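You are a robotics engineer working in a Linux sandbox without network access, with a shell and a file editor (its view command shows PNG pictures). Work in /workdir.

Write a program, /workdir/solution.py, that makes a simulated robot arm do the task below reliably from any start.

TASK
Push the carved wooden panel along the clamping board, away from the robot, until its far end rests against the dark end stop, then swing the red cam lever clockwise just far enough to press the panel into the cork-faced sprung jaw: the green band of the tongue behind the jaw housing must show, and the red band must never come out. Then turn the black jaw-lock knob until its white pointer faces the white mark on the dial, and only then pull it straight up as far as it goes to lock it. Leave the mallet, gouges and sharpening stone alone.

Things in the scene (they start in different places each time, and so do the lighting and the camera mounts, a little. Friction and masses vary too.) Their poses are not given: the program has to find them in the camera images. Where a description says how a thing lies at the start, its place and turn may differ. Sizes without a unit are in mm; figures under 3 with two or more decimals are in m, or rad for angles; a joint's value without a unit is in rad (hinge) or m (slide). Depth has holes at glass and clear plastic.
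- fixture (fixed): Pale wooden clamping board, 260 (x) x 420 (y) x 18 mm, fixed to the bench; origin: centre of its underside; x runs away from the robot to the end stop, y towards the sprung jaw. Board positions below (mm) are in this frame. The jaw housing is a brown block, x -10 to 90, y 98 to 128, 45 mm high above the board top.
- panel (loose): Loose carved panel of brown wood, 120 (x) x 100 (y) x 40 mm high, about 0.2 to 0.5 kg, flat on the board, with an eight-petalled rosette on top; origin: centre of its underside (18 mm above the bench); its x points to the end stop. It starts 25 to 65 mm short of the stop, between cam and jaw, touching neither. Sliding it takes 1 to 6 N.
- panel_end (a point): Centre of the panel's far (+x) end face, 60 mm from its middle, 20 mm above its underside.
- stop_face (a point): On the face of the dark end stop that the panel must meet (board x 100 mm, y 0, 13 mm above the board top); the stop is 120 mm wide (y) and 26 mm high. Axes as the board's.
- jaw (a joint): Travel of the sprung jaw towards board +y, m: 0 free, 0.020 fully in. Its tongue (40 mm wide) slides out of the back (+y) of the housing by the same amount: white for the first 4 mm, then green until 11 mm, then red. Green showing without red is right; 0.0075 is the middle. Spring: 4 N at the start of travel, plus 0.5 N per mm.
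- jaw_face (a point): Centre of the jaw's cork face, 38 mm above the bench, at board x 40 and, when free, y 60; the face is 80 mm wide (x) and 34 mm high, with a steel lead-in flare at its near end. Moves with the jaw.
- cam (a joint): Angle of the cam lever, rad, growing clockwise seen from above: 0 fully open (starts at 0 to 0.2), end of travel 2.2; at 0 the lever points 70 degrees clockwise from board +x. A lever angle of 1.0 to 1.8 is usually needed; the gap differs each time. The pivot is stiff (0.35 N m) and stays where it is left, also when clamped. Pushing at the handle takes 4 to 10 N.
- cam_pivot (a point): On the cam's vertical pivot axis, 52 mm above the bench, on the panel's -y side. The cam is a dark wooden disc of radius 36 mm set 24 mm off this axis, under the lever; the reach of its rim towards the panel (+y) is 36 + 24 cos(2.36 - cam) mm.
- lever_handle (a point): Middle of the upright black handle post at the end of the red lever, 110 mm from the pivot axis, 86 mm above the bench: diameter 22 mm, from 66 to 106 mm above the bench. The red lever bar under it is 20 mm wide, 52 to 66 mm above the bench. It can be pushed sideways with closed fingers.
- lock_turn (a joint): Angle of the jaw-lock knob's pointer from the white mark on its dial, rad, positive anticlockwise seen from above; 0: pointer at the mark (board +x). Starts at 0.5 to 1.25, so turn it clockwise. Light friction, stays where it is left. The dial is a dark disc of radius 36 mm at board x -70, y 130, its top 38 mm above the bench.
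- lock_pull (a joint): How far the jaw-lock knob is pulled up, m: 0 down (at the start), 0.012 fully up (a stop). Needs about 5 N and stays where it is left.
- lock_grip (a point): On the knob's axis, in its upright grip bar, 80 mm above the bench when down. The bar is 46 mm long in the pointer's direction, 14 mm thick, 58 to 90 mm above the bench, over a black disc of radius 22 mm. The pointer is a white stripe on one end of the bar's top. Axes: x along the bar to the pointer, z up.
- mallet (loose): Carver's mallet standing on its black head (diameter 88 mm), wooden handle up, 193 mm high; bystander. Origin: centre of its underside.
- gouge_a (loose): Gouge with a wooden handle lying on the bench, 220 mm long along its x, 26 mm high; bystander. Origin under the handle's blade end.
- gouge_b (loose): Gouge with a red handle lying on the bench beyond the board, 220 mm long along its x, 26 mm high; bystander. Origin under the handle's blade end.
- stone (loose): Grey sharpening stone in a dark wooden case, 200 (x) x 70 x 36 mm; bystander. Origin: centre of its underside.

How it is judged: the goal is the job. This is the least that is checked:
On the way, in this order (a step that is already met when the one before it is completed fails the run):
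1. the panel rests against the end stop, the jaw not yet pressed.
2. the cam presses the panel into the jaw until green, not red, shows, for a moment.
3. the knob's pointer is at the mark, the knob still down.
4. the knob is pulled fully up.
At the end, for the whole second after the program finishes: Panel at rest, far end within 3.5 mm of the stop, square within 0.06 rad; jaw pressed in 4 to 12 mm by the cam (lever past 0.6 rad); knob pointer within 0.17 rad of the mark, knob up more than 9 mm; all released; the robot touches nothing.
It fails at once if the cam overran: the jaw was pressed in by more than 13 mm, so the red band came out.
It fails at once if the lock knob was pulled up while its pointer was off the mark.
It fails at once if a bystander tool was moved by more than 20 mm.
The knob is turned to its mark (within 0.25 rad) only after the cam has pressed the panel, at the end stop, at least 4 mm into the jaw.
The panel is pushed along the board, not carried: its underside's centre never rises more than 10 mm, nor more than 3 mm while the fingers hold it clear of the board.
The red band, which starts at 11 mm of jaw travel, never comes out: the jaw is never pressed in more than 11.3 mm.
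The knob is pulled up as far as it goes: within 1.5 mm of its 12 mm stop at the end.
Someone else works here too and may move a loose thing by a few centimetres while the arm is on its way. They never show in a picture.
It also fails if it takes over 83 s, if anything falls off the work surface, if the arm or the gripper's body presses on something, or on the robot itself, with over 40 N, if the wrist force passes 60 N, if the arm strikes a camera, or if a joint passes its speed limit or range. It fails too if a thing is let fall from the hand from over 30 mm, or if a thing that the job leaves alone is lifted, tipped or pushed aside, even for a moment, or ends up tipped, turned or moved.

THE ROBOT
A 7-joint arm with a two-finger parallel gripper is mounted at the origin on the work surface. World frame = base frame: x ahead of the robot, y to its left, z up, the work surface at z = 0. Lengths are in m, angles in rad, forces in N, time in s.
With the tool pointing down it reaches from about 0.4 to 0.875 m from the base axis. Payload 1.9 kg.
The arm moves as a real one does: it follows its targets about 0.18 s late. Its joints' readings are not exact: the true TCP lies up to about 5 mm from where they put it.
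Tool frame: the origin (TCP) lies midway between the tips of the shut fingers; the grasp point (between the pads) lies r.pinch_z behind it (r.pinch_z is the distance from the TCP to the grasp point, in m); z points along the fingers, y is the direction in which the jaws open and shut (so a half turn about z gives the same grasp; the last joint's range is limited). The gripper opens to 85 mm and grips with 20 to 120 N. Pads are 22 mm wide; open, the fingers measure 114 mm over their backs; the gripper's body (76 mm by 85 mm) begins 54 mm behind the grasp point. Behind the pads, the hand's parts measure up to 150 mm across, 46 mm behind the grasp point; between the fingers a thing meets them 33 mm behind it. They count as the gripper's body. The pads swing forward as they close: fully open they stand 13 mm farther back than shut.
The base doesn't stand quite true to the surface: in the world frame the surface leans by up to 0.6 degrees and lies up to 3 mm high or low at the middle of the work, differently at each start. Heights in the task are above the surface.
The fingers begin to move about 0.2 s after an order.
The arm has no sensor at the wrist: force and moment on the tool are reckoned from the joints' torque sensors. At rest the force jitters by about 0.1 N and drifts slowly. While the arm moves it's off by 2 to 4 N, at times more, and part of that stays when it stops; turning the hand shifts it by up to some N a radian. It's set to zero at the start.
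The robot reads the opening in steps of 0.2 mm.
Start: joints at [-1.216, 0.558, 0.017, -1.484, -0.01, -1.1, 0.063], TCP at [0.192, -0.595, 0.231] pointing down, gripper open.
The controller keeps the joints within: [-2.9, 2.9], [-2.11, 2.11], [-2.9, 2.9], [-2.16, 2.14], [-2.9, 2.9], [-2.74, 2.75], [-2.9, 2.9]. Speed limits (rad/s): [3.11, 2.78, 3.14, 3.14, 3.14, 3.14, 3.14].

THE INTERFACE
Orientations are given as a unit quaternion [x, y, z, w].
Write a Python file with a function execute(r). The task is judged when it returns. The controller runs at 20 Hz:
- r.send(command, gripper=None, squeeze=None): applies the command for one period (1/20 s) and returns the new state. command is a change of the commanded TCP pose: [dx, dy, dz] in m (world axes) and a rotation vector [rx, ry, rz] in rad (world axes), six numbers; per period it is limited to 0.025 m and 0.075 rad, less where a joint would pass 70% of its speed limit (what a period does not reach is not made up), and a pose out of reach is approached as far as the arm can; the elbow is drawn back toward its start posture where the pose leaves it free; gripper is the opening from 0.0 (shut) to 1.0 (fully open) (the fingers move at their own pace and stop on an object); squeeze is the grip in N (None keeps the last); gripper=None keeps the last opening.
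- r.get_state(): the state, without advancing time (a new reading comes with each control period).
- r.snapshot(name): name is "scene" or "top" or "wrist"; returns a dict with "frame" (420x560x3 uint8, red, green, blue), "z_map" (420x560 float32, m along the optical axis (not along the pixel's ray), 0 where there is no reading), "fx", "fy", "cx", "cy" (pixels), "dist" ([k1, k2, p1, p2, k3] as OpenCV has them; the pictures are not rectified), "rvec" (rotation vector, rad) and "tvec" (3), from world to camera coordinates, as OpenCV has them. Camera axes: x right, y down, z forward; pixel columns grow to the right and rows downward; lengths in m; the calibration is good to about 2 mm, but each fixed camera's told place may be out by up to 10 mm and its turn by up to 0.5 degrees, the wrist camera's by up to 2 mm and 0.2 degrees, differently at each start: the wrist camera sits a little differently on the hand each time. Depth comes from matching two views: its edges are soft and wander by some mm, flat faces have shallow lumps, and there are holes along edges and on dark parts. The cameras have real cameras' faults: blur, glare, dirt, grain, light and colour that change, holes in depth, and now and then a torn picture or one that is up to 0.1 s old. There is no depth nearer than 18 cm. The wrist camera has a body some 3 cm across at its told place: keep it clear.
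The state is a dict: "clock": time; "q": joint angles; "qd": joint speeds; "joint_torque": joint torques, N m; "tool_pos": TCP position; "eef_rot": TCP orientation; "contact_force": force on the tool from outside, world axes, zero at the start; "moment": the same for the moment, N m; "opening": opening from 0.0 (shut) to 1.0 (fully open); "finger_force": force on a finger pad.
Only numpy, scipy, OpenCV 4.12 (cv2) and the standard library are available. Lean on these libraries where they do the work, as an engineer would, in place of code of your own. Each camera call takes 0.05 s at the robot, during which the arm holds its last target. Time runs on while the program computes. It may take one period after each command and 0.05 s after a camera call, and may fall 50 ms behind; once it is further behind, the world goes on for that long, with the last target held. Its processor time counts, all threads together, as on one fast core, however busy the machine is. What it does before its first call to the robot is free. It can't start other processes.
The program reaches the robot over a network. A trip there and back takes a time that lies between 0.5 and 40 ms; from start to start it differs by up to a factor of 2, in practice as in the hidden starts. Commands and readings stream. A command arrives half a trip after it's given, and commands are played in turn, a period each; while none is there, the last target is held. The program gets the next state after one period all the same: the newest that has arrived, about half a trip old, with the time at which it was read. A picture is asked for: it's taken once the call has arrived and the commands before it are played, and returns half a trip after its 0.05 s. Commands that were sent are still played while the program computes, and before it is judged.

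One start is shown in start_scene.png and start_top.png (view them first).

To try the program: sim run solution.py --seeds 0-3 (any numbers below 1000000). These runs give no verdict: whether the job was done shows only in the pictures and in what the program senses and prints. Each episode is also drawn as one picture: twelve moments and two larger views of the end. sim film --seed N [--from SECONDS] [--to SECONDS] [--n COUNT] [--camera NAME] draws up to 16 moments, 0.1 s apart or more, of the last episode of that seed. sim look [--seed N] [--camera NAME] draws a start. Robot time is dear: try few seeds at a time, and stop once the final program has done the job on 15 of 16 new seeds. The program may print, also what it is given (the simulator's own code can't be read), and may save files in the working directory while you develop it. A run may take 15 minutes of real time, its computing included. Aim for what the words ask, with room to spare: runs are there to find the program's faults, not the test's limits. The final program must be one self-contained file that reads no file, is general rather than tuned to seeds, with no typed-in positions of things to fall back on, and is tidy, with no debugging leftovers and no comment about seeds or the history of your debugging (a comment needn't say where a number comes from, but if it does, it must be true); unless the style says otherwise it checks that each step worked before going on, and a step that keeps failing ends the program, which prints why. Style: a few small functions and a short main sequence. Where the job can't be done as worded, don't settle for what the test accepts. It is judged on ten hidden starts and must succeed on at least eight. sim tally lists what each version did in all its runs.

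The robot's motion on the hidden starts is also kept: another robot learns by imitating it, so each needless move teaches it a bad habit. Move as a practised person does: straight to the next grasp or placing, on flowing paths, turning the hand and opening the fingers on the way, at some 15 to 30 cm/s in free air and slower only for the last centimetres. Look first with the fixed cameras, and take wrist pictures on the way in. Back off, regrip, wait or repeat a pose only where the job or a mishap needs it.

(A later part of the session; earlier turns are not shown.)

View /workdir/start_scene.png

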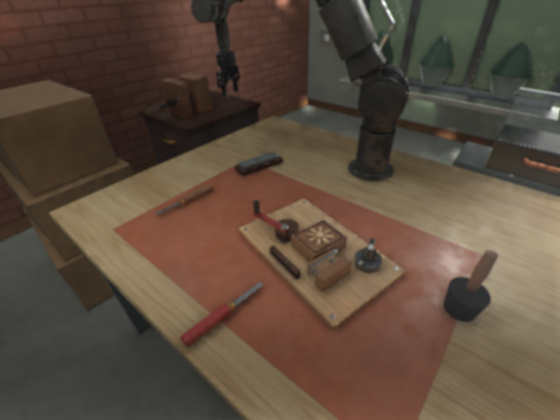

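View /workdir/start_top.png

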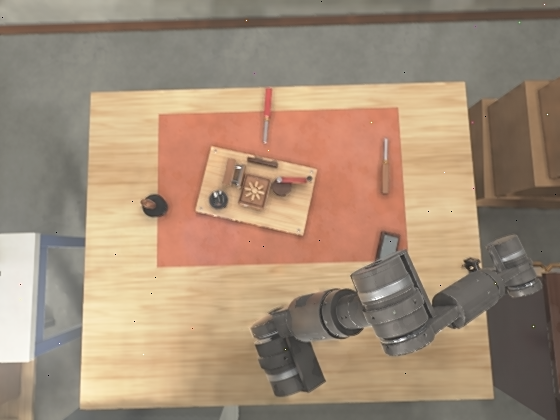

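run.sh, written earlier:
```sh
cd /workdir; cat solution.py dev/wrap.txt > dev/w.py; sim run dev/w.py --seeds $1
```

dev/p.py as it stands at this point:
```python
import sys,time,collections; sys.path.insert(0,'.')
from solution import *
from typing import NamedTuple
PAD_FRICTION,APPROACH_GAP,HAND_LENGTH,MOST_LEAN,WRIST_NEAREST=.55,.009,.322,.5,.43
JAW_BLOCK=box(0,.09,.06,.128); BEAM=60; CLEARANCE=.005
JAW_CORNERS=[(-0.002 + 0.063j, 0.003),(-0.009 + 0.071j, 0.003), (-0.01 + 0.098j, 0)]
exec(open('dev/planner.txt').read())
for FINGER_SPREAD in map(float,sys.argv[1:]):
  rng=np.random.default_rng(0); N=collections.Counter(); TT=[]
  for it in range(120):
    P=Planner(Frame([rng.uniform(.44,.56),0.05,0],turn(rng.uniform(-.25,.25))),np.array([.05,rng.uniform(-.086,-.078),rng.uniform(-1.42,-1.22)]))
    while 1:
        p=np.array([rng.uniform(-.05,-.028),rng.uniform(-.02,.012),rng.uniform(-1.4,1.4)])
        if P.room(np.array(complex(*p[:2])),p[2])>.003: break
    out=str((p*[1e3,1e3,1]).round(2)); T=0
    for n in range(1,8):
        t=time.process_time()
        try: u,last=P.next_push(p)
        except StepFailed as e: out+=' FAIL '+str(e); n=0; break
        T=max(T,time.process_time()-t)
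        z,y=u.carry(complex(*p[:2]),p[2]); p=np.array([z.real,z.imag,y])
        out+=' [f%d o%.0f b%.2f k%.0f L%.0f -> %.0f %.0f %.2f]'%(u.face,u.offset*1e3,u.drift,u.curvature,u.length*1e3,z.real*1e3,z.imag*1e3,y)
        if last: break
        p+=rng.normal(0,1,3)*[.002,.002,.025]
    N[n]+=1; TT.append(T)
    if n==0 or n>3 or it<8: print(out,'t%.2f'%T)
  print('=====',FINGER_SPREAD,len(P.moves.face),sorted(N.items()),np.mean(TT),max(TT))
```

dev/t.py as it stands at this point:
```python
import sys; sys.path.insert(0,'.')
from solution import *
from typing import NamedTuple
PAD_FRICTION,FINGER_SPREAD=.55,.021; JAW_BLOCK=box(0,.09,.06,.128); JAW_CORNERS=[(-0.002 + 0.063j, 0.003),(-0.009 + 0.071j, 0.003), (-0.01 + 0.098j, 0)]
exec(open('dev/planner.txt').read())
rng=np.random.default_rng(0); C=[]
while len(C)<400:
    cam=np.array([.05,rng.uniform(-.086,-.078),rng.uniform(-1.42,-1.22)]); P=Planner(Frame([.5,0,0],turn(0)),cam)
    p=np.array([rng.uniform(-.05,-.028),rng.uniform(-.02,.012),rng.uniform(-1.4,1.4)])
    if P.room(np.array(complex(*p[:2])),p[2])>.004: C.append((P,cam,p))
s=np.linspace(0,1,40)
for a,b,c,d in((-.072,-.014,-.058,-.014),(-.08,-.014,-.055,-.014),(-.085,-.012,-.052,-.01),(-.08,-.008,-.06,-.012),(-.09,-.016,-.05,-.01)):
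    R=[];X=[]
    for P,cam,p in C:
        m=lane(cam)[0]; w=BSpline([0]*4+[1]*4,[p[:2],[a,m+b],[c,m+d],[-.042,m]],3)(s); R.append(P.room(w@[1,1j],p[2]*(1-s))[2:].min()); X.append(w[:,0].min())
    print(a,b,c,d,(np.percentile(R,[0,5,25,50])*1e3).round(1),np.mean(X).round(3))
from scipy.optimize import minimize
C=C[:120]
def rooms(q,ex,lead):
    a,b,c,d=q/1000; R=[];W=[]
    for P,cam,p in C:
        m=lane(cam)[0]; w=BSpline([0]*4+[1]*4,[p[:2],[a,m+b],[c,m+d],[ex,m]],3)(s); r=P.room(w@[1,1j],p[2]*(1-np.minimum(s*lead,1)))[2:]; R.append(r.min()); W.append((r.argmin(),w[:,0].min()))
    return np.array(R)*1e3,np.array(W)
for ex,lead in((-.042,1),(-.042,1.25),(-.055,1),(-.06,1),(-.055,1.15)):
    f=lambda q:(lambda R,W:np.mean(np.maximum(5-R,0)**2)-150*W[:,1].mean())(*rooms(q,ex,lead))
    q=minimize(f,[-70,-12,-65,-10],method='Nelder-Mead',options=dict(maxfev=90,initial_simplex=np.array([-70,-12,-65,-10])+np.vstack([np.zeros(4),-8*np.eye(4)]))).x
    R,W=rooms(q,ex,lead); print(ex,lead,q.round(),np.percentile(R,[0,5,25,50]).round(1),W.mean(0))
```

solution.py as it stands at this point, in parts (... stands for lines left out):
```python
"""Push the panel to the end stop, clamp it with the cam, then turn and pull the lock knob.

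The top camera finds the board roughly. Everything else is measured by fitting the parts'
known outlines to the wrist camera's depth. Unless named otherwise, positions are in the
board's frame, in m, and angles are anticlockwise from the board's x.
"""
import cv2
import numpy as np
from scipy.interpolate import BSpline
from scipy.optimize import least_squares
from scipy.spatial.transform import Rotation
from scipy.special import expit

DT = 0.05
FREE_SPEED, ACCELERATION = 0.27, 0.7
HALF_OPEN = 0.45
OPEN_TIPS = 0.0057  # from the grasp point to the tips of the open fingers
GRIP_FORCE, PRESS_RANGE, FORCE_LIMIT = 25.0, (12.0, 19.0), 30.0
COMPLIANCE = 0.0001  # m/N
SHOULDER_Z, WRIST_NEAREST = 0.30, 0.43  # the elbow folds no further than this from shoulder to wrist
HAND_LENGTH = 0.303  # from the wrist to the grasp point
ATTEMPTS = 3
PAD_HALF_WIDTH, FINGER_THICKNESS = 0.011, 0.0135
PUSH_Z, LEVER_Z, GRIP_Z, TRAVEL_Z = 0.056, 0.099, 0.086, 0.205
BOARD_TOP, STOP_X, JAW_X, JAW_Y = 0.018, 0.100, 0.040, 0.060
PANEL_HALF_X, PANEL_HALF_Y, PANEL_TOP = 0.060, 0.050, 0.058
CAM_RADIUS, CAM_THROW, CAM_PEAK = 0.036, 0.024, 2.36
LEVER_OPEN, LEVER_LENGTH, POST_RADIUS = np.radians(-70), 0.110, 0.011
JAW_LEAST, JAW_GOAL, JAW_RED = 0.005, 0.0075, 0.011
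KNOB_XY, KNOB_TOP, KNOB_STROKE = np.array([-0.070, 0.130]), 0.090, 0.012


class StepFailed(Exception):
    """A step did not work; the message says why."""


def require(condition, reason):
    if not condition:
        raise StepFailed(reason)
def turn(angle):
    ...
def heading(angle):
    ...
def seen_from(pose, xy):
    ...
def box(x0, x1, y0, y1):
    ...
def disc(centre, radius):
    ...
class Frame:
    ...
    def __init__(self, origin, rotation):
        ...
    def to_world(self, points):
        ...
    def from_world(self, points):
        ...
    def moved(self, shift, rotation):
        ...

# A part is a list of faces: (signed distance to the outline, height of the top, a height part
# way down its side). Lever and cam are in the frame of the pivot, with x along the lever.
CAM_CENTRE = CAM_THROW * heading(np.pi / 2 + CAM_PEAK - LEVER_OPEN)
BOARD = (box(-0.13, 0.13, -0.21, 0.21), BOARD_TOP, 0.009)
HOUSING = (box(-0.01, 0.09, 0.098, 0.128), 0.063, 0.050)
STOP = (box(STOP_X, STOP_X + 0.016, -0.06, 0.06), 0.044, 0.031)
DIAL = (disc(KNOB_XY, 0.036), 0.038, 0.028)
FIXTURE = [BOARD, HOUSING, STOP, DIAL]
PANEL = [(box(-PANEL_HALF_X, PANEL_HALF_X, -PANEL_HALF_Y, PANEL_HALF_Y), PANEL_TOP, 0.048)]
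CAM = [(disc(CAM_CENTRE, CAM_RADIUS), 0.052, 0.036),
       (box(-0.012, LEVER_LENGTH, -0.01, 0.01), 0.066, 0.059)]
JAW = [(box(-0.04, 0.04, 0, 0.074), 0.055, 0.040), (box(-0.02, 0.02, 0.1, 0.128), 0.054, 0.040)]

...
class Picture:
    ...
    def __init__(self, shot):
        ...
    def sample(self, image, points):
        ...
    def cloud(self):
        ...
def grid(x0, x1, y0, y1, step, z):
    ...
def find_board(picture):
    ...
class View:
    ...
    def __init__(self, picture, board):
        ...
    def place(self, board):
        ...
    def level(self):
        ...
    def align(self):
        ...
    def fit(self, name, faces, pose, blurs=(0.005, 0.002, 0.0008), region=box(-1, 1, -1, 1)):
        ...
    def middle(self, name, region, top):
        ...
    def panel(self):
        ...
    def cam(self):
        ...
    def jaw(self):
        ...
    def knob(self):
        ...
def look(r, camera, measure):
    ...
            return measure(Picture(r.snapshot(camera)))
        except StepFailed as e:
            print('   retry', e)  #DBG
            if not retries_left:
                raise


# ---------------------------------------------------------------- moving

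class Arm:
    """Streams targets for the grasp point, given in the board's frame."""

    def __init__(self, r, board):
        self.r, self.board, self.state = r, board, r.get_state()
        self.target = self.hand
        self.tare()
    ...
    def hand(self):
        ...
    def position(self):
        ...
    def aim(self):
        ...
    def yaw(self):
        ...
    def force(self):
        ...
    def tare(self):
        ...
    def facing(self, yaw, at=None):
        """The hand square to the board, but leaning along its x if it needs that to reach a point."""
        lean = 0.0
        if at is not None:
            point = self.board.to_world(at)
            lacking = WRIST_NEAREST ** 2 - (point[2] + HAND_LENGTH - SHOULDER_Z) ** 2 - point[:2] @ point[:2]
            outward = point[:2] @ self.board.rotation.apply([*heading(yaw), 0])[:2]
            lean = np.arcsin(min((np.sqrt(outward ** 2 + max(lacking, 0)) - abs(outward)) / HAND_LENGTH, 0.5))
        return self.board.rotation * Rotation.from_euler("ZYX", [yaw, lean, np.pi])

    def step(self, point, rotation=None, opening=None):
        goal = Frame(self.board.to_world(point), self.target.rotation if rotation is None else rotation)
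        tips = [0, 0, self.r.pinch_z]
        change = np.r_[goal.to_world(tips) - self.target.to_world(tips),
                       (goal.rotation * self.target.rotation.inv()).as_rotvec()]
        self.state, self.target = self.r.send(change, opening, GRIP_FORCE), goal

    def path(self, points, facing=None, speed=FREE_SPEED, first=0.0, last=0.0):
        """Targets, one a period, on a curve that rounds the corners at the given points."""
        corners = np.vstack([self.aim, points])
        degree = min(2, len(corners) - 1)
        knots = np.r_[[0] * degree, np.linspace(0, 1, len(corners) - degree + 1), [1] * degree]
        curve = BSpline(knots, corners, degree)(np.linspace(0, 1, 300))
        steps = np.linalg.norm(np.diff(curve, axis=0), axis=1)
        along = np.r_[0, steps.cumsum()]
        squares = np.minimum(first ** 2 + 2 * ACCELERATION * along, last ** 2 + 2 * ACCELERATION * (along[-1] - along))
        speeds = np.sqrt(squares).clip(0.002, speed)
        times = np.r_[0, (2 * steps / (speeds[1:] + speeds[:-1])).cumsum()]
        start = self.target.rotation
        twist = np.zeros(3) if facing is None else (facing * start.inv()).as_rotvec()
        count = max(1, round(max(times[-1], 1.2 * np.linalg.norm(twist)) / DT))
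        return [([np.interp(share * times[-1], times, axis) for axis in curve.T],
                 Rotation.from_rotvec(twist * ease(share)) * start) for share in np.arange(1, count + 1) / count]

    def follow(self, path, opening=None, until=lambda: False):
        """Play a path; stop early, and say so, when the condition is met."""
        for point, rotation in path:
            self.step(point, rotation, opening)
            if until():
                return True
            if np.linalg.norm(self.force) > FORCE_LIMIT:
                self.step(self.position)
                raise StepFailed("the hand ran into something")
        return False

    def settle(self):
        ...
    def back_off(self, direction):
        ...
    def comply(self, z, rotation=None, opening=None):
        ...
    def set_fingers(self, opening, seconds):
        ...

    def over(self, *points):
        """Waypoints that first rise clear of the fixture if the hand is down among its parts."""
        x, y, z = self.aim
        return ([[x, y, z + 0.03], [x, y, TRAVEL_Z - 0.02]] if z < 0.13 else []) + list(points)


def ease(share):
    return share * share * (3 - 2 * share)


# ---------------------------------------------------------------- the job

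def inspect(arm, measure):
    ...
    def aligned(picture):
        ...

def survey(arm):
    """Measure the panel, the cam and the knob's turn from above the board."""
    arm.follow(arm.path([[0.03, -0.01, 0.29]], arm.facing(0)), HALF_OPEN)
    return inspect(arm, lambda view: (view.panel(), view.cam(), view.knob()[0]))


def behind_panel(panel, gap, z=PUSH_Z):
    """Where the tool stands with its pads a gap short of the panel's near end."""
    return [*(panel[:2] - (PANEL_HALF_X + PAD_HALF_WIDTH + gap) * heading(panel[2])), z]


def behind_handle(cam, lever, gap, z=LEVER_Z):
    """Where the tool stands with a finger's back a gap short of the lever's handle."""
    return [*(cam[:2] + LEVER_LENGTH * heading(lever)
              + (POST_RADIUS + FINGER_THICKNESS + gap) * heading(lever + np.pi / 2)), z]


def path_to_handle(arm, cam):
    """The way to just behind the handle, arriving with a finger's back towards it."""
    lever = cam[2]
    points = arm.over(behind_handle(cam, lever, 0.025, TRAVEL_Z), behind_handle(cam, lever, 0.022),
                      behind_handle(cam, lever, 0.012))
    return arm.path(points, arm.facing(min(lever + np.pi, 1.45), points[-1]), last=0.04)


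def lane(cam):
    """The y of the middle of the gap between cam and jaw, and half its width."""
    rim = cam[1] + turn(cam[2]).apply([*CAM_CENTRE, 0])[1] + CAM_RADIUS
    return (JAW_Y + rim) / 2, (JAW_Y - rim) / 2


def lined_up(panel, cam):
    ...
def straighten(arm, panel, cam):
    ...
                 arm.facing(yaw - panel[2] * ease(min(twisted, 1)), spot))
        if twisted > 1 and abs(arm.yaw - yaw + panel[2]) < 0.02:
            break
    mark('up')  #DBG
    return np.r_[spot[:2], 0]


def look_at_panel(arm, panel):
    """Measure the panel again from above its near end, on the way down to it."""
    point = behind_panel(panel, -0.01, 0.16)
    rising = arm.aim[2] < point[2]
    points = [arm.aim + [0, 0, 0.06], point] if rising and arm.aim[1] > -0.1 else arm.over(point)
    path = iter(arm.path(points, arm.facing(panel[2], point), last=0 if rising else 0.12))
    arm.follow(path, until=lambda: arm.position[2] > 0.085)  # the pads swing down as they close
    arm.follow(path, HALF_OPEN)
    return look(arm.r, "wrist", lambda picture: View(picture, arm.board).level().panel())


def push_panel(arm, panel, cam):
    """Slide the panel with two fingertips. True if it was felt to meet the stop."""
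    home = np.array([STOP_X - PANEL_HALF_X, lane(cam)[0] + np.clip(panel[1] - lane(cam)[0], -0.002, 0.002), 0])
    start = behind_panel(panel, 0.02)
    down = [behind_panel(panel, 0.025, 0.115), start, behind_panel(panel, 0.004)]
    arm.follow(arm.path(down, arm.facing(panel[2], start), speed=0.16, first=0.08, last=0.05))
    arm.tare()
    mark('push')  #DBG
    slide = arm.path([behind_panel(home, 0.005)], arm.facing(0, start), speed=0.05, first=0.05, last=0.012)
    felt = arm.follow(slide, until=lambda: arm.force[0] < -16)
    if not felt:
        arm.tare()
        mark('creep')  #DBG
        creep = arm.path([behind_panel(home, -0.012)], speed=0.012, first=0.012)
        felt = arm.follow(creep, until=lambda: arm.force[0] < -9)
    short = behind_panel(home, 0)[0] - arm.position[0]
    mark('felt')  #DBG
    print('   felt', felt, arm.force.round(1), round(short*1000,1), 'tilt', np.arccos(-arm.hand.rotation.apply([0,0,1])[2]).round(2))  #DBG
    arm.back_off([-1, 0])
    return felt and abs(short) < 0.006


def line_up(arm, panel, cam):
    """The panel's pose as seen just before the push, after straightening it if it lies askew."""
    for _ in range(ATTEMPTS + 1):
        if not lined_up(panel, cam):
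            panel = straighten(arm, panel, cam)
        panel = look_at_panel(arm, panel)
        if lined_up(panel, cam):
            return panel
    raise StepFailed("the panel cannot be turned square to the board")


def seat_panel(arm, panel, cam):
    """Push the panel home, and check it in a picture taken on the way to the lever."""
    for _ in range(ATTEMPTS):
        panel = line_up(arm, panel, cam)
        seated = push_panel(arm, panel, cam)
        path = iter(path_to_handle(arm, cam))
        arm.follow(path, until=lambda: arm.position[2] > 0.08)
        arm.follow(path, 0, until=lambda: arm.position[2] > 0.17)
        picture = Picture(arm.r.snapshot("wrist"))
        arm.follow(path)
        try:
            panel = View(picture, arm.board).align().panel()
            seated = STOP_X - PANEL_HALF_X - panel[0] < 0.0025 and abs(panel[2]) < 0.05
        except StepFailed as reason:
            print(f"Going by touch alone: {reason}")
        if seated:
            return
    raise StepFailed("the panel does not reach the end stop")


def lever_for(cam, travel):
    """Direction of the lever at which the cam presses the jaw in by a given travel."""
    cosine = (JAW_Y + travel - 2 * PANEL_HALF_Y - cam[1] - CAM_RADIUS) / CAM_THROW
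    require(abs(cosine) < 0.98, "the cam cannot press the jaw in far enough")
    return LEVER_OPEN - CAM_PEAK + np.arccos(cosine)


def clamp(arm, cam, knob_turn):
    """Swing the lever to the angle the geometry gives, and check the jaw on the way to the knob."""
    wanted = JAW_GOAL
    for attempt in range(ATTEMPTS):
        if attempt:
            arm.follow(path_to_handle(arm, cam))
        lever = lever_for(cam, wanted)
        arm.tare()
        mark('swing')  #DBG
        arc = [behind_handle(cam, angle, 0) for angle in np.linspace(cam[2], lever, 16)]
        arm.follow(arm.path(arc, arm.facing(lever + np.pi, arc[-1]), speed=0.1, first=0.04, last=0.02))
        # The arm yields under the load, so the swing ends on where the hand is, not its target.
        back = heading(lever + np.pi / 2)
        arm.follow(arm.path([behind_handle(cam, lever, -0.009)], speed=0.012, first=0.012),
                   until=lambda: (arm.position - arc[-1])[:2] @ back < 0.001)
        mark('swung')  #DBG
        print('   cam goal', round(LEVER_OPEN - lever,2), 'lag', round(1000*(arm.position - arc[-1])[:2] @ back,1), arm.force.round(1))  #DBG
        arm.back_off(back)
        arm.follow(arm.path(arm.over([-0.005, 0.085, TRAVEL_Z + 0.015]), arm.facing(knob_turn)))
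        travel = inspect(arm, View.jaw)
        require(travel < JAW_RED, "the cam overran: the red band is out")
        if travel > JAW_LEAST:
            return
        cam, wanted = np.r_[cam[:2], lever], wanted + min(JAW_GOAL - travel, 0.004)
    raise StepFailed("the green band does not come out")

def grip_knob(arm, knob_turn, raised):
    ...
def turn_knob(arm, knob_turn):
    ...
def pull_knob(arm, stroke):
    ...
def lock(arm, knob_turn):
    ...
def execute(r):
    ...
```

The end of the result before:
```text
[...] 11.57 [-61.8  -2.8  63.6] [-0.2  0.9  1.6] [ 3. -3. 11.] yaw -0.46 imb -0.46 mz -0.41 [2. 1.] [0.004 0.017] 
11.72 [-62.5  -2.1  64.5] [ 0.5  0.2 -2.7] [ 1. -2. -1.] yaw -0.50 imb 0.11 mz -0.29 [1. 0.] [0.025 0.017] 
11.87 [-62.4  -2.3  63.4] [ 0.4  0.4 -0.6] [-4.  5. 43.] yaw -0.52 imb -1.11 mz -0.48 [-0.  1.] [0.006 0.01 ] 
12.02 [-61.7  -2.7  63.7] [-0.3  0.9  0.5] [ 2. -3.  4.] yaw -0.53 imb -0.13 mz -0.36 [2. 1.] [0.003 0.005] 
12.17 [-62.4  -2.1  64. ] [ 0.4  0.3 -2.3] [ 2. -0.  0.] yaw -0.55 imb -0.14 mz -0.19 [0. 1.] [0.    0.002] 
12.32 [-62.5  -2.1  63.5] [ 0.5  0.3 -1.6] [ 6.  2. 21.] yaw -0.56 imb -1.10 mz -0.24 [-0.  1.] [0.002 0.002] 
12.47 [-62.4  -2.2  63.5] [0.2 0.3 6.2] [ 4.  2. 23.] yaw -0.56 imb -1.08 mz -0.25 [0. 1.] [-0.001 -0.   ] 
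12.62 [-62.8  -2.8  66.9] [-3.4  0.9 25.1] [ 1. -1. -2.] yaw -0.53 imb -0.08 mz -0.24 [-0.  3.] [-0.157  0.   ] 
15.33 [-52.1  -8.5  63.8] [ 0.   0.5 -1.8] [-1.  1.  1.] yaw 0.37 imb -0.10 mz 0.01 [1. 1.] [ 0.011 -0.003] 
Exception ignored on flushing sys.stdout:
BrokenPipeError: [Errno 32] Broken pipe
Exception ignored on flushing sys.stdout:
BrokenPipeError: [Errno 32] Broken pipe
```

```bash
cd /workdir; cat > dev/planner.txt <<'E'
# ---------------------------------------------------------------- planning pushes
# A panel that lies askew is too wide to grip, so it is steered by pushes on its sides.
# In this section places are complex numbers, x + iy.

class Push(NamedTuple):
    """One push that carries the panel along an arc, or many as arrays."""
    face: int  # the direction of the push, in quarter turns from the panel's x
    offset: float  # of the hand from the middle of the face, to the left
    drift: float  # angle of the panel's travel from the direction of the push
    curvature: float
    length: float

    def pick(self, index):
        return Push(*(field[index] for field in np.broadcast_arrays(*self)))

    def carry(self, place, yaw, share=1.0):
        """The panel's place and yaw after a share of the push."""
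        length = self.length * share
        bend = self.curvature * length
        course = yaw + self.face * np.pi / 2 + self.drift + bend / 2
        return place + length * np.sinc(bend / 2 / np.pi) * np.exp(1j * course), yaw + bend

    def hand(self, place, yaw, gap=0.0):
        """The hand's place, a gap short of the panel."""
        back = half_depth(self.face) + PAD_HALF_WIDTH + gap
        return place + np.exp(1j * (yaw + self.face * np.pi / 2)) * (1j * self.offset - back)

    def needs(self):
        """The offset at which the force must act, and the friction it takes, with the panel on its corners."""
        depth, width = half_depth(self.face), half_depth(self.face + 1)
        force = moment = 0
        for corner in (depth + 1j * width, depth - 1j * width, -depth + 1j * width, -depth - 1j * width):
            friction = np.exp(1j * np.angle(np.exp(1j * self.drift) + 1j * self.curvature * corner))
            force, moment = force + friction, moment + (corner.conjugate() * friction).imag
        ahead = np.maximum(force.real, 1e-6)
        return -(moment + depth * force.imag) / ahead, abs(force.imag) / ahead


def half_depth(face):
    return np.where(face % 2, PANEL_HALF_Y, PANEL_HALF_X)


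def combinations(*choices):
    return (values.ravel() for values in np.meshgrid(*choices))


class Planner:
    """Finds the fewest pushes that bring the panel square into the lane between cam and jaw."""

    def __init__(self, board, cam):
        centre = complex(*cam[:2]) + complex(*CAM_CENTRE) * np.exp(1j * cam[2])
        self.posts = [(centre, CAM_RADIUS), (complex(*KNOB_XY), DIAL_RADIUS)] + JAW_CORNERS
        self.lane = (centre.imag + CAM_RADIUS + JAW_Y) / 2
        self.base = complex(*board.from_world(np.zeros(3))[:2])
        face, drift, curvature = combinations(range(4), np.linspace(-0.8, 0.8, 9), np.linspace(-12, 12, 9))
        moves = Push(face, 0.0, drift, curvature, 0.1)
        offset, friction = moves.needs()
        self.moves = moves._replace(offset=offset).pick((abs(offset) < half_depth(face + 1) - 0.009) & (friction < PAD_FRICTION))

    def distance(self, point):
        """From a point to the fixture's parts."""
        return np.min([abs(point - post) - radius for post, radius in self.posts] + [JAW_BLOCK(point.real, point.imag)], axis=0)

    def room(self, place, yaw):
        """From the panel to the fixture's parts."""
        axis = np.exp(1j * yaw)
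        posts = [((post - place) / axis, radius) for post, radius in self.posts]
        corners = [place + axis * complex(x, y) for x in (-PANEL_HALF_X, PANEL_HALF_X) for y in (-PANEL_HALF_Y, PANEL_HALF_Y)]
        return np.min([PANEL[0][0](post.real, post.imag) - radius for post, radius in posts]
                      + [JAW_BLOCK(corner.real, corner.imag) for corner in corners], axis=0)

    def entries(self, place, yaw, margin):
        """From each pose, the steadiest two-finger push into the lane, and its strain: 1 is the limit."""
        place, yaw = place[:, None], yaw[:, None]
        end_x, offset = combinations(np.arange(-0.06, 0.035, 0.015), (0, -0.012, 0.012))
        chord = end_x + 1j * place.imag.clip(self.lane - 0.003, self.lane + 0.003) - place
        length = abs(chord) / np.sinc(yaw / 2 / np.pi) + 1e-6
        pushes = Push(np.array(0), offset, np.angle(chord) - yaw / 2, -yaw / length, length)
        line, friction = pushes.needs()
        strain = np.maximum(np.maximum(abs(line - offset), abs(offset)) / FINGER_SPREAD, friction / PAD_FRICTION)
        steady = np.nonzero(strain < 1)
        tried, start = pushes.pick(steady), (place[steady[0], 0], yaw[steady[0], 0])
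        hand = tried.hand(*start, LANDING_GAP)
        strain[steady] += ((self.room(*tried.carry(*start, SHARES[:, None])).min(0) < margin)
                           | (self.distance(hand) < 0.05) | (abs(hand - self.base) < HAND_NEAREST))
        best = np.arange(len(strain)), strain.argmin(1)
        return pushes.pick(best), strain[best]

    def shoves(self, place, yaw, margin, spare):
        """Every clear push with shut fingers from each pose: the pose's index, the push, and where it ends."""
        start = place[:, None], yaw[:, None]
        places, yaws = self.moves.carry(*start, SHARES[:, None, None])
        free = (self.room(places, yaws) > margin) & (places.real > -0.09) & (abs(places.imag) < 0.08)
        for hand, radius in ((self.moves.hand(*start, LANDING_GAP), 0.019), (self.moves.hand(places, yaws), 0.016)):
            free &= (self.distance(hand) > radius + spare) & (abs(hand - self.base) > HAND_NEAREST + 0.02)
        step, parent, move = index = np.nonzero(np.logical_and.accumulate(free))
        pushes = self.moves.pick(move)
        return parent, pushes._replace(length=pushes.length * SHARES[step]), places[index], yaws[index]

    def next_push(self, panel):
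        """The first push of the best plan, by beam search, and whether it enters the lane.

        Later pushes are planned with more to spare, as earlier ones will not end quite as planned.
        """
        place, yaw = np.array([complex(*panel[:2])]), panel[2:]
        room = self.room(place, yaw)[0] - 0.001
        entry, strain = self.entries(place, yaw, min(room, 0.0))
        if strain[0] < 1:
            return entry.pick(0), True
        first, cost, margin, spare = None, np.zeros(1), min(room, 0.003), 0.0
        for limit in (0.8, 0.65, 0.65, 0.8):
            parent, pushes, place, yaw = self.shoves(place, yaw, margin, spare)
            require(len(parent), "there is no room to push the panel")
            first = pushes if first is None else first.pick(parent)
            cost = cost[parent] + 4 * pushes.length + 0.3 * pushes.needs()[1]
            order = np.argsort(cost)
            cells = np.c_[place.real / 0.005, place.imag / 0.005, yaw / 0.05][order].round() @ [1, 1e3, 1e6]
            keep = order[np.unique(cells, return_index=True)[1]]
            strain = self.entries(place[keep], yaw[keep], 0.004)[1]
            if strain.min() < limit:
                return first.pick(keep[np.where(strain < limit, cost[keep] + strain, np.inf).argmin()]), False
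            keep = keep[np.argsort((abs(yaw) + 4 * abs(place.imag) + 0.3 * cost)[keep])[:BEAM]]
            place, yaw, cost, first, margin, spare = place[keep], yaw[keep], cost[keep], first.pick(keep), 0.006, 0.004
        raise StepFailed("no pushes were found that straighten the panel")
E
python3 - <<'E'
s=open('/workdir/dev/p.py').read()
s=s.replace("PAD_FRICTION,APPROACH_GAP,HAND_LENGTH,MOST_LEAN,WRIST_NEAREST=.55,.009,.322,.5,.43","FINGER_SPREAD,LANDING_GAP,HAND_NEAREST,DIAL_RADIUS=.030,.009,.285,.036; SHARES=np.linspace(.1,1,10)").replace("BEAM=60","BEAM=120").replace("for FINGER_SPREAD in","for PAD_FRICTION in").replace("'=====',FINGER_SPREAD","'=====',PAD_FRICTION").replace("rng.uniform(-1.4,1.4)","rng.uniform(.45,1.3)*rng.choice([-1,1])").replace("[.002,.002,.025]","[.0025,.0025,.04]").replace("if n==0 or n>3 or it<8","if n==0 or n>4 or it<10")
open('/workdir/dev/p.py','w').write(s)
E
OMP_NUM_THREADS=1 python3 dev/p.py .6 .8 2>&1 | cut -c1-330
```

```text
[-46.14   7.62   0.91] [f3 o19 b0.00 k-6 L20 -> -31 -6 0.79] [f2 o25 b0.00 k-6 L70 -> -88 -41 0.37] [f0 o0 b0.13 k-3 L122 -> 30 -5 0.00] t0.05
[-34.92   0.81   1.04] [f3 o38 b0.00 k-9 L20 -> -19 -11 0.86] [f2 o25 b0.00 k-6 L50 -> -57 -42 0.56] [f0 o12 b0.25 k-7 L83 -> 15 -3 0.00] t0.03
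[-36.93  -9.19  -0.78] [f2 o-35 b-0.20 k9 L50 -> -73 25 -0.33] [f0 o0 b-0.11 k2 L107 -> 30 3 0.00] t0.00
[-30.72 -18.13   0.74] [f2 o25 b0.00 k-6 L30 -> -55 -36 0.56] [f0 o12 b0.19 k-7 L77 -> 15 -2 0.00] t0.00
[-37.23 -10.44  -1.02] [f3 o-9 b-0.20 k6 L60 -> -89 -41 -0.66] [f1 o-45 b0.20 k9 L50 -> -74 11 -0.19] [f0 o0 b-0.01 k1 L110 -> 30 2 0.00] t0.09
[-33.33  -4.08  -0.9 ] [f3 o2 b-0.40 k6 L60 -> -87 -30 -0.54] [f1 o-28 b-0.20 k9 L50 -> -62 11 -0.13] [f0 o0 b-0.05 k1 L96 -> 30 2 0.00] t0.07
[-39.44 -12.56  -1.13] [f3 o-19 b0.00 k6 L60 -> -88 -47 -0.77] [f1 o-40 b0.40 k6 L70 -> -80 19 -0.32] [f0 o0 b0.04 k3 L114 -> 30 5 0.00] t0.15
[-33.33  -3.59   1.24] [f1 o-0 b0.00 k0 L30 -> -62 6 1.24] [f2 o4 b0.60 k-9 L60 -> -62 -50 0.73] [f0 o12 b0.08 k-7 L103 -> 30 -2 0.00] t0.06
[-45.03 -16.01   0.7 ] [f2 o25 b0.00 k-6 L50 -> -88 -42 0.40] [f0 o0 b0.14 k-3 L126 -> 30 -5 0.00] t0.00
[-28.9   -8.18   0.92] [f2 o25 b0.00 k-6 L50 -> -65 -43 0.62] [f0 o12 b0.04 k-6 L109 -> 30 -3 0.00] t0.00
===== 0.6 128 [(2, 55), (3, 54), (4, 11)] 0.046161076950000005 0.17924016899999984
[-46.14   7.62   0.91] [f3 o19 b0.00 k-6 L20 -> -31 -6 0.79] [f2 o25 b0.00 k-6 L70 -> -88 -41 0.37] [f0 o0 b0.13 k-3 L122 -> 30 -5 0.00] t0.06
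[-34.92   0.81   1.04] [f3 o38 b0.00 k-9 L20 -> -19 -11 0.86] [f2 o36 b-0.20 k-6 L70 -> -82 -40 0.44] [f0 o0 b0.17 k-4 L104 -> 15 -3 -0.00] t0.05
[-36.93  -9.19  -0.78] [f2 o-35 b-0.20 k9 L50 -> -73 25 -0.33] [f0 o0 b-0.11 k2 L107 -> 30 3 0.00] t0.00
[-30.72 -18.13   0.74] [f2 o25 b0.00 k-6 L30 -> -55 -36 0.56] [f0 o12 b0.29 k-8 L63 -> 0 -2 0.00] t0.00
[-37.23 -10.44  -1.02] [f3 o-9 b-0.20 k6 L60 -> -89 -41 -0.66] [f1 o-45 b0.20 k9 L50 -> -74 11 -0.19] [f0 o0 b-0.01 k1 L110 -> 30 2 0.00] t0.11
[-33.33  -4.08  -0.9 ] [f3 o3 b-0.60 k9 L60 -> -89 -24 -0.36] [f1 o-19 b0.00 k6 L40 -> -80 13 -0.16] [f0 o0 b-0.04 k1 L114 -> 30 2 0.00] t0.12
[-39.44 -12.56  -1.13] [f3 o3 b-0.60 k9 L50 -> -89 -16 -0.68] [f1 o-45 b0.20 k9 L40 -> -79 20 -0.29] [f0 o0 b0.02 k2 L113 -> 30 5 0.00] t0.09
[-33.33  -3.59   1.24] [f1 o-0 b0.00 k0 L30 -> -62 6 1.24] [f2 o4 b0.60 k-9 L60 -> -62 -50 0.73] [f0 o12 b0.08 k-7 L103 -> 30 -2 0.00] t0.09
[-45.03 -16.01   0.7 ] [f2 o25 b0.00 k-6 L50 -> -88 -42 0.40] [f0 o0 b0.14 k-3 L126 -> 30 -5 0.00] t0.00
[-28.9   -8.18   0.92] [f2 o25 b0.00 k-6 L50 -> -65 -43 0.62] [f0 o12 b0.04 k-6 L109 -> 30 -3 0.00] t0.00
[-45.93 -12.26  -1.07] [f3 o-0 b0.00 k0 L40 -> -81 -31 -1.07] [f1 o-28 b-0.20 k9 L50 -> -34 -2 -0.62] [f3 o34 b-0.60 k0 L10 -> -42 -3 -0.65] [f2 o-35 b-0.20 k9 L40 -> -75 24 -0.36] [f0 o-12 b-0.12 k6 L65 -> -15 5 0.00] t0.11
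===== 0.8 160 [(2, 51), (3, 63), (4, 5), (5, 1)] 0.059525884883333324 0.23145924900000026
```

```bash
cd /workdir; python3 - <<'E'
s=open('solution.py').read()
def rep(a,b):
    global s
    assert a in s,a
    s=s.replace(a,b)
def cut(a,b,new=''):
    global s
    i=s.index(a); j=s.index(b,i); s=s[:i]+new+s[j:]
rep("import cv2\n","from typing import NamedTuple\n\nimport cv2\n")
cut("DT = 0.05","class StepFailed",'''# The robot
DT = 0.05
FREE_SPEED, ACCELERATION = 0.27, 0.7
PAD_HALF_WIDTH, FINGER_THICKNESS, PAD_FRICTION = 0.011, 0.0135, 0.6
PUSH_OPENING, FINGER_SPREAD = 0.65, 0.030  # at this opening the pads are this far to either side
KNOB_OPENING = 0.45
GRIP_FORCE, FORCE_LIMIT = 25.0, 30.0
COMPLIANCE = 0.0001  # m/N
SHOULDER_Z, WRIST_NEAREST = 0.30, 0.43  # the elbow folds little further than this, shoulder to wrist
HAND_LENGTH, MOST_LEAN = 0.303, 0.5  # from the wrist to the grasp point
HAND_NEAREST = WRIST_NEAREST - HAND_LENGTH * np.sin(MOST_LEAN)

# The fixture
BOARD_TOP, STOP_X, JAW_X, JAW_Y = 0.018, 0.100, 0.040, 0.060
PANEL_HALF_X, PANEL_HALF_Y, PANEL_TOP = 0.060, 0.050, 0.058
CAM_RADIUS, CAM_THROW, CAM_PEAK = 0.036, 0.024, 2.36
LEVER_OPEN, LEVER_LENGTH, POST_RADIUS = np.radians(-70), 0.110, 0.011
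JAW_LEAST, JAW_GOAL, JAW_RED = 0.005, 0.0075, 0.011
KNOB_XY, KNOB_TOP, KNOB_STROKE, DIAL_RADIUS = np.array([-0.070, 0.130]), 0.090, 0.012, 0.036

# The job
PUSH_Z, LEVER_Z, GRIP_Z, TRAVEL_Z = 0.056, 0.099, 0.086, 0.205  # of the grasp point
HOME_X = STOP_X - PANEL_HALF_X
LANDING_GAP = 0.009  # from the panel, for a finger that comes down among the fixture's parts
ATTEMPTS, MOST_PUSHES = 3, 8


''')
rep("disc(KNOB_XY, 0.036)","disc(KNOB_XY, DIAL_RADIUS)")
P=open('dev/planner.txt').read()
P=P.replace("x + iy.\n","""x + iy.

JAW_BLOCK = box(0, 0.09, JAW_Y, 0.128)
JAW_CORNERS = [(-0.002 + 0.063j, 0.003), (-0.009 + 0.071j, 0.003), (-0.01 + 0.098j, 0)]  # flare and housing
SHARES = np.linspace(0.1, 1, 10)
BEAM = 120

""")
P=P.replace('''        room = self.room(place, yaw)[0] - 0.001
''','''        if panel[0] > -0.005:  # already in the lane
            return Push(0, 0.0, 0.0, 0.0, 0.0), True
        room = self.room(place, yaw)[0] - 0.001
''').replace("0.3 * pushes.needs()[1]","0.3 * pushes.needs()[1] + 5 * (0.44 - abs(place - self.base)).clip(0)")
rep("# ---------------------------------------------------------------- moving",P+"\n\n# ---------------------------------------------------------------- moving")
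rep("HAND_LENGTH, 0.5))","HAND_LENGTH, np.sin(MOST_LEAN)))")
cut("    def path(self","    def follow(self",'''    def path(self, points, facing=None, speed=FREE_SPEED, first=0.0, last=0.0):
        """Targets, one a period, on a curve that rounds the corners at the given points."""
        corners = np.vstack([self.aim, points])
        degree = min(2, len(corners) - 1)
        knots = np.r_[[0] * degree, np.linspace(0, 1, len(corners) - degree + 1), [1] * degree]
        start = self.target.rotation
        twist = np.zeros(3) if facing is None else (facing * start.inv()).as_rotvec()
        curve = paced(BSpline(knots, corners, degree)(np.linspace(0, 1, 300)), speed, first, last, 1.2 * np.linalg.norm(twist))
        return [(point, Rotation.from_rotvec(twist * ease(count / len(curve))) * start) for count, point in enumerate(curve, 1)]

''')
rep("def ease(share):",'''def paced(curve, speed, first, last, least_time=0.0):
    """Rows of a curve, one a period, for a smooth run along its first three columns."""
    steps = np.linalg.norm(np.diff(curve[:, :3], axis=0), axis=1)
    along = np.r_[0, steps.cumsum()]
    squares = np.minimum(first ** 2 + 2 * ACCELERATION * along, last ** 2 + 2 * ACCELERATION * (along[-1] - along))
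    speeds = np.sqrt(squares).clip(0.002, speed)
    times = np.r_[0, (2 * steps / (speeds[1:] + speeds[:-1])).cumsum()]
    moments = np.linspace(0, times[-1], max(1, round(max(times[-1], least_time) / DT)) + 1)[1:]
    return np.transpose([np.interp(moments, times, column) for column in curve.T])


def ease(share):''')
rep("arm.facing(0)), HALF_OPEN)","arm.facing(0)), PUSH_OPENING)")
cut("def behind_panel","def behind_handle")
cut("def lane(cam)","def lever_for",'''def look_at_panel(arm, panel):
    """Measure the panel afresh from above, on the way to the next push."""
    yaw = np.clip(arm.yaw, -0.8, 0.8)
    point = [*(panel[:2] - 0.03 * heading(yaw)), 0.18]
    arm.follow(arm.path(arm.over(point), arm.facing(yaw, point), last=0.1))
    return look(arm.r, "wrist", lambda picture: View(picture, arm.board).level().panel())


def hand_course(push, panel, gap):
    """Rows of the hand's x, y, z and yaw, from a gap short of the panel to the end of a push."""
    places, yaws = push.carry(complex(*panel[:2]), panel[2], np.r_[np.zeros(5), np.linspace(0, 1, 30)])
    hand = push.hand(places, yaws, np.r_[np.linspace(gap, 0, 6), np.zeros(29)])
    return np.c_[hand.real, hand.imag, np.full(len(hand), PUSH_Z), yaws]


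def shove(arm, push, panel):
    """Steer the panel with shut fingers. Returns where it should then lie."""
    course = hand_course(push, panel, LANDING_GAP)
    course[:, 3] -= np.round(course[:, 3].mean() / (np.pi / 2)) * np.pi / 2  # any side of the fingers will do
    x, y, z, yaw = course[0]
    arm.follow(arm.path([[x, y, 0.14], [x, y, 0.1]], arm.facing(yaw, course[0, :3]), last=0.08), 0)
    arm.follow(arm.path([[x, y, z]], speed=0.08, first=0.08))
    arm.settle()
    arm.tare()
    mark('shove')  #DBG
    arm.follow([(row[:3], arm.facing(row[3], row[:3])) for row in paced(course, 0.06, 0, 0)],
               until=lambda: np.linalg.norm(arm.force[:2]) > 14)
    arm.settle()
    mark('shoved')  #DBG
    place, yaw = push.carry(complex(*panel[:2]), panel[2])
    print('   shove', np.round(push,3), 'to', np.round([place.real*1e3, place.imag*1e3, yaw],2), arm.force.round(1))  #DBG
    arm.back_off(-heading(yaw + push.face * np.pi / 2))
    return np.array([place.real, place.imag, yaw])


def push_home(arm, push, panel):
    """Take the panel into the lane and along it with two fingers. True if it was felt to meet the stop."""
    course = hand_course(push, panel, 0.02)
    start, y, home = course[0, :3], course[-1, 1], HOME_X - PANEL_HALF_X - PAD_HALF_WIDTH
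    down = [start + [0, 0, 0.08], start + [0, 0, 0.04], start, course[2, :3]]
    arm.follow(arm.path(down, arm.facing(panel[2], start), speed=0.18, first=0.05, last=0.05), PUSH_OPENING)
    arm.tare()
    mark('push')  #DBG
    course = course[2:][(course[2:, 0] < home - 0.006) | (np.arange(len(course) - 2) == 0)]
    course = np.vstack([course, np.linspace(course[-1], [home - 0.005, y, PUSH_Z, 0], 30)])
    slide = [(row[:3], arm.facing(row[3], start)) for row in paced(course, 0.06, 0.05, 0.012)]
    felt = arm.follow(slide, until=lambda: arm.force[0] < -16)
    if not felt:
        arm.tare()
        mark('creep')  #DBG
        creep = arm.path([[home + 0.012, y, PUSH_Z]], speed=0.012, first=0.012)
        felt = arm.follow(creep, until=lambda: arm.force[0] < -9)
    short = home - arm.position[0]
    mark('felt')  #DBG
    print('   felt', felt, np.round(push,3), arm.force.round(1), round(short*1000,1), 'tilt', np.arccos(-arm.hand.rotation.apply([0,0,1])[2]).round(2))  #DBG
    arm.back_off([-1, 0])
    return felt and abs(short) < 0.006


def look_in_passing(arm, cam):
    """Go to the lever's handle. Returns the panel's pose in a picture taken on the way, if it shows it."""
    path = iter(path_to_handle(arm, cam))
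    arm.follow(path, until=lambda: arm.position[2] > 0.085)  # the pads swing down as they close
    arm.follow(path, 0, until=lambda: arm.position[2] > 0.17)
    picture = Picture(arm.r.snapshot("wrist"))
    arm.follow(path)
    try:
        return View(picture, arm.board).align().panel()
    except StepFailed:
        print('   no passing view')  #DBG
        return None


def seat_panel(arm, panel, cam):
    """Straighten the panel if need be, and push it against the end stop."""
    planner = Planner(arm.board, cam)
    for _ in range(MOST_PUSHES):
        panel = look_at_panel(arm, panel)
        push, enters_lane = planner.next_push(panel)
        if not enters_lane:
            panel = shove(arm, push, panel)
            continue
        seated = push_home(arm, push, panel)
        seen = look_in_passing(arm, cam)
        if seen is not None:
            panel, seated = seen, HOME_X - seen[0] < 0.0025 and abs(seen[2]) < 0.05
        if seated:
            return
    raise StepFailed("the panel does not reach the end stop")


''')
s=s.replace("HALF_OPEN","KNOB_OPENING")
open('solution.py','w').write(s)
E
sed -i 's/^cd .*/cd \/workdir; cat solution.py dev\/wrap.txt > dev\/w.py; sim run dev\/w.py --seeds $1 > dev\/o.txt; grep -v -e printed -e drawn -e "fit board" dev\/o.txt | sed "s\/(forces.*limit)\/\/"/' dev/run.sh; sh dev/run.sh 9,10,12,16
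```

```text
seed 9: ran (28.16 s, 0.06 s of it while the program computed)
  peaks : {'wrist_N': 33.01, 'joint_speed': 0.41}
       fit panel [-38.397 -19.555   1.117] 0.002
       fit cam [ 50.263 -78.725  -1.227] 0.007
       fit panel [-39.299 -21.098   1.121] 0.0
       shove [ 2.     0.025  0.    -6.     0.05 ] to [-67.41 -62.22   0.82] [ 0.4 -1.1 -0.2]
       fit panel [-70.01  -59.446   0.726] 0.001
       felt True [ 0.     0.012  0.225 -6.951  0.104] [-10.    2.4  12.1] 2.0 tilt 0.04
       fit panel [39.751 -3.661  0.005] 0.008
       cam goal 1.23 lag 0.5 [ 9.4  0.3 -0.4]
       fit jaw [40.917  7.396  0.008] 0.02
       knob -0.003 12.17
    Done: the panel is clamped and the jaw is locked.
       log 6539
seed 10: ran (31.38 s, 0.07 s of it while the program computed)
  peaks : {'wrist_N': 26.84, 'joint_speed': 0.39}
       fit panel [-33.117   5.278  -0.936] 0.001
       fit cam [ 50.35  -84.202  -1.313] 0.005
       fit panel [-34.111   4.034  -0.93 ] 0.003
       shove [ 0.    -0.022 -0.4    9.     0.02 ] to [-27.63 -14.86  -0.75] [ 0.2  0.3 -0.4]
       fit panel [-24.108 -12.144  -0.7  ] 0.024
       shove [ 2.    -0.035 -0.2    9.     0.05 ] to [-62.82  18.83  -0.25] [ 1.2 -1.4  0.7]
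       fit panel [-58.277  10.871  -0.064] 0.014
       felt True [ 0.     0.    -0.077  0.726  0.089] [-10.    2.1   6.1] 0.3 tilt 0.15
       fit panel [39.605  1.335  0.004] 0.0
       cam goal 1.5 lag 1.0 [ 7.5 -3.6 -0.3]
       fit jaw [41.139  8.087  0.01 ] 0.02
       knob 0.007 12.15
    Done: the panel is clamped and the jaw is locked.
       log 9392
seed 12: ran (31.57 s, 0.12 s of it while the program computed)
  peaks : {'wrist_N': 31.82, 'joint_speed': 0.41}
       fit panel [-45.227  -9.588   1.235] 0.002
       fit cam [ 50.177 -84.071  -1.244] 0.014
       fit panel [-45.822 -10.677   1.236] 0.0
       shove [ 3.     0.038  0.    -9.     0.02 ] to [-27.63 -18.92   1.06] [-1.6  1.1  0.4]
       fit panel [-30.863 -21.656   1.   ] 0.0
       shove [ 2.     0.025  0.    -6.     0.05 ] to [-63.73 -59.09   0.7 ] [ 0.3 -0.1  0.4]
       fit panel [-65.763 -55.88    0.616] 0.0
       felt True [ 0.     0.012  0.251 -6.366  0.097] [-9.4  0.3 12.9] 2.4 tilt 0.44
       fit panel [39.784 -2.989  0.003] 0.0
       cam goal 1.5 lag 0.6 [ 5.7 -3.3  0.3]
       fit jaw [40.128  7.879  0.001] 0.018
       knob 0.009 12.28
    Done: the panel is clamped and the jaw is locked.
       log 9456
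seed 16: ran (28.02 s, 0.07 s of it while the program computed)
  peaks : {'wrist_N': 32.24, 'joint_speed': 0.41}
       fit panel [-34.681 -13.419   1.017] 0.0
       fit cam [ 50.223 -85.951  -1.252] 0.007
       fit panel [-35.275 -14.072   1.023] 0.0
       shove [ 2.     0.035  0.2   -9.     0.04 ] to [-55.32 -48.44   0.66] [0.2 0.1 0.2]
       fit panel [-57.914 -40.67    0.527] 0.0
       felt True [ 0.     0.012  0.273 -7.73   0.068] [-9.7  0.4 17.9] 0.9 tilt 0.42
       fit panel [39.52  -3.977 -0.011] 0.0
       cam goal 1.6 lag 0.6 [ 8.  -7.   0.9]
       fit jaw [41.041  7.783  0.006] 0.018
       knob 0.006 12.34
    Done: the panel is clamped and the jaw is locked.
       log 1411
4 run
```

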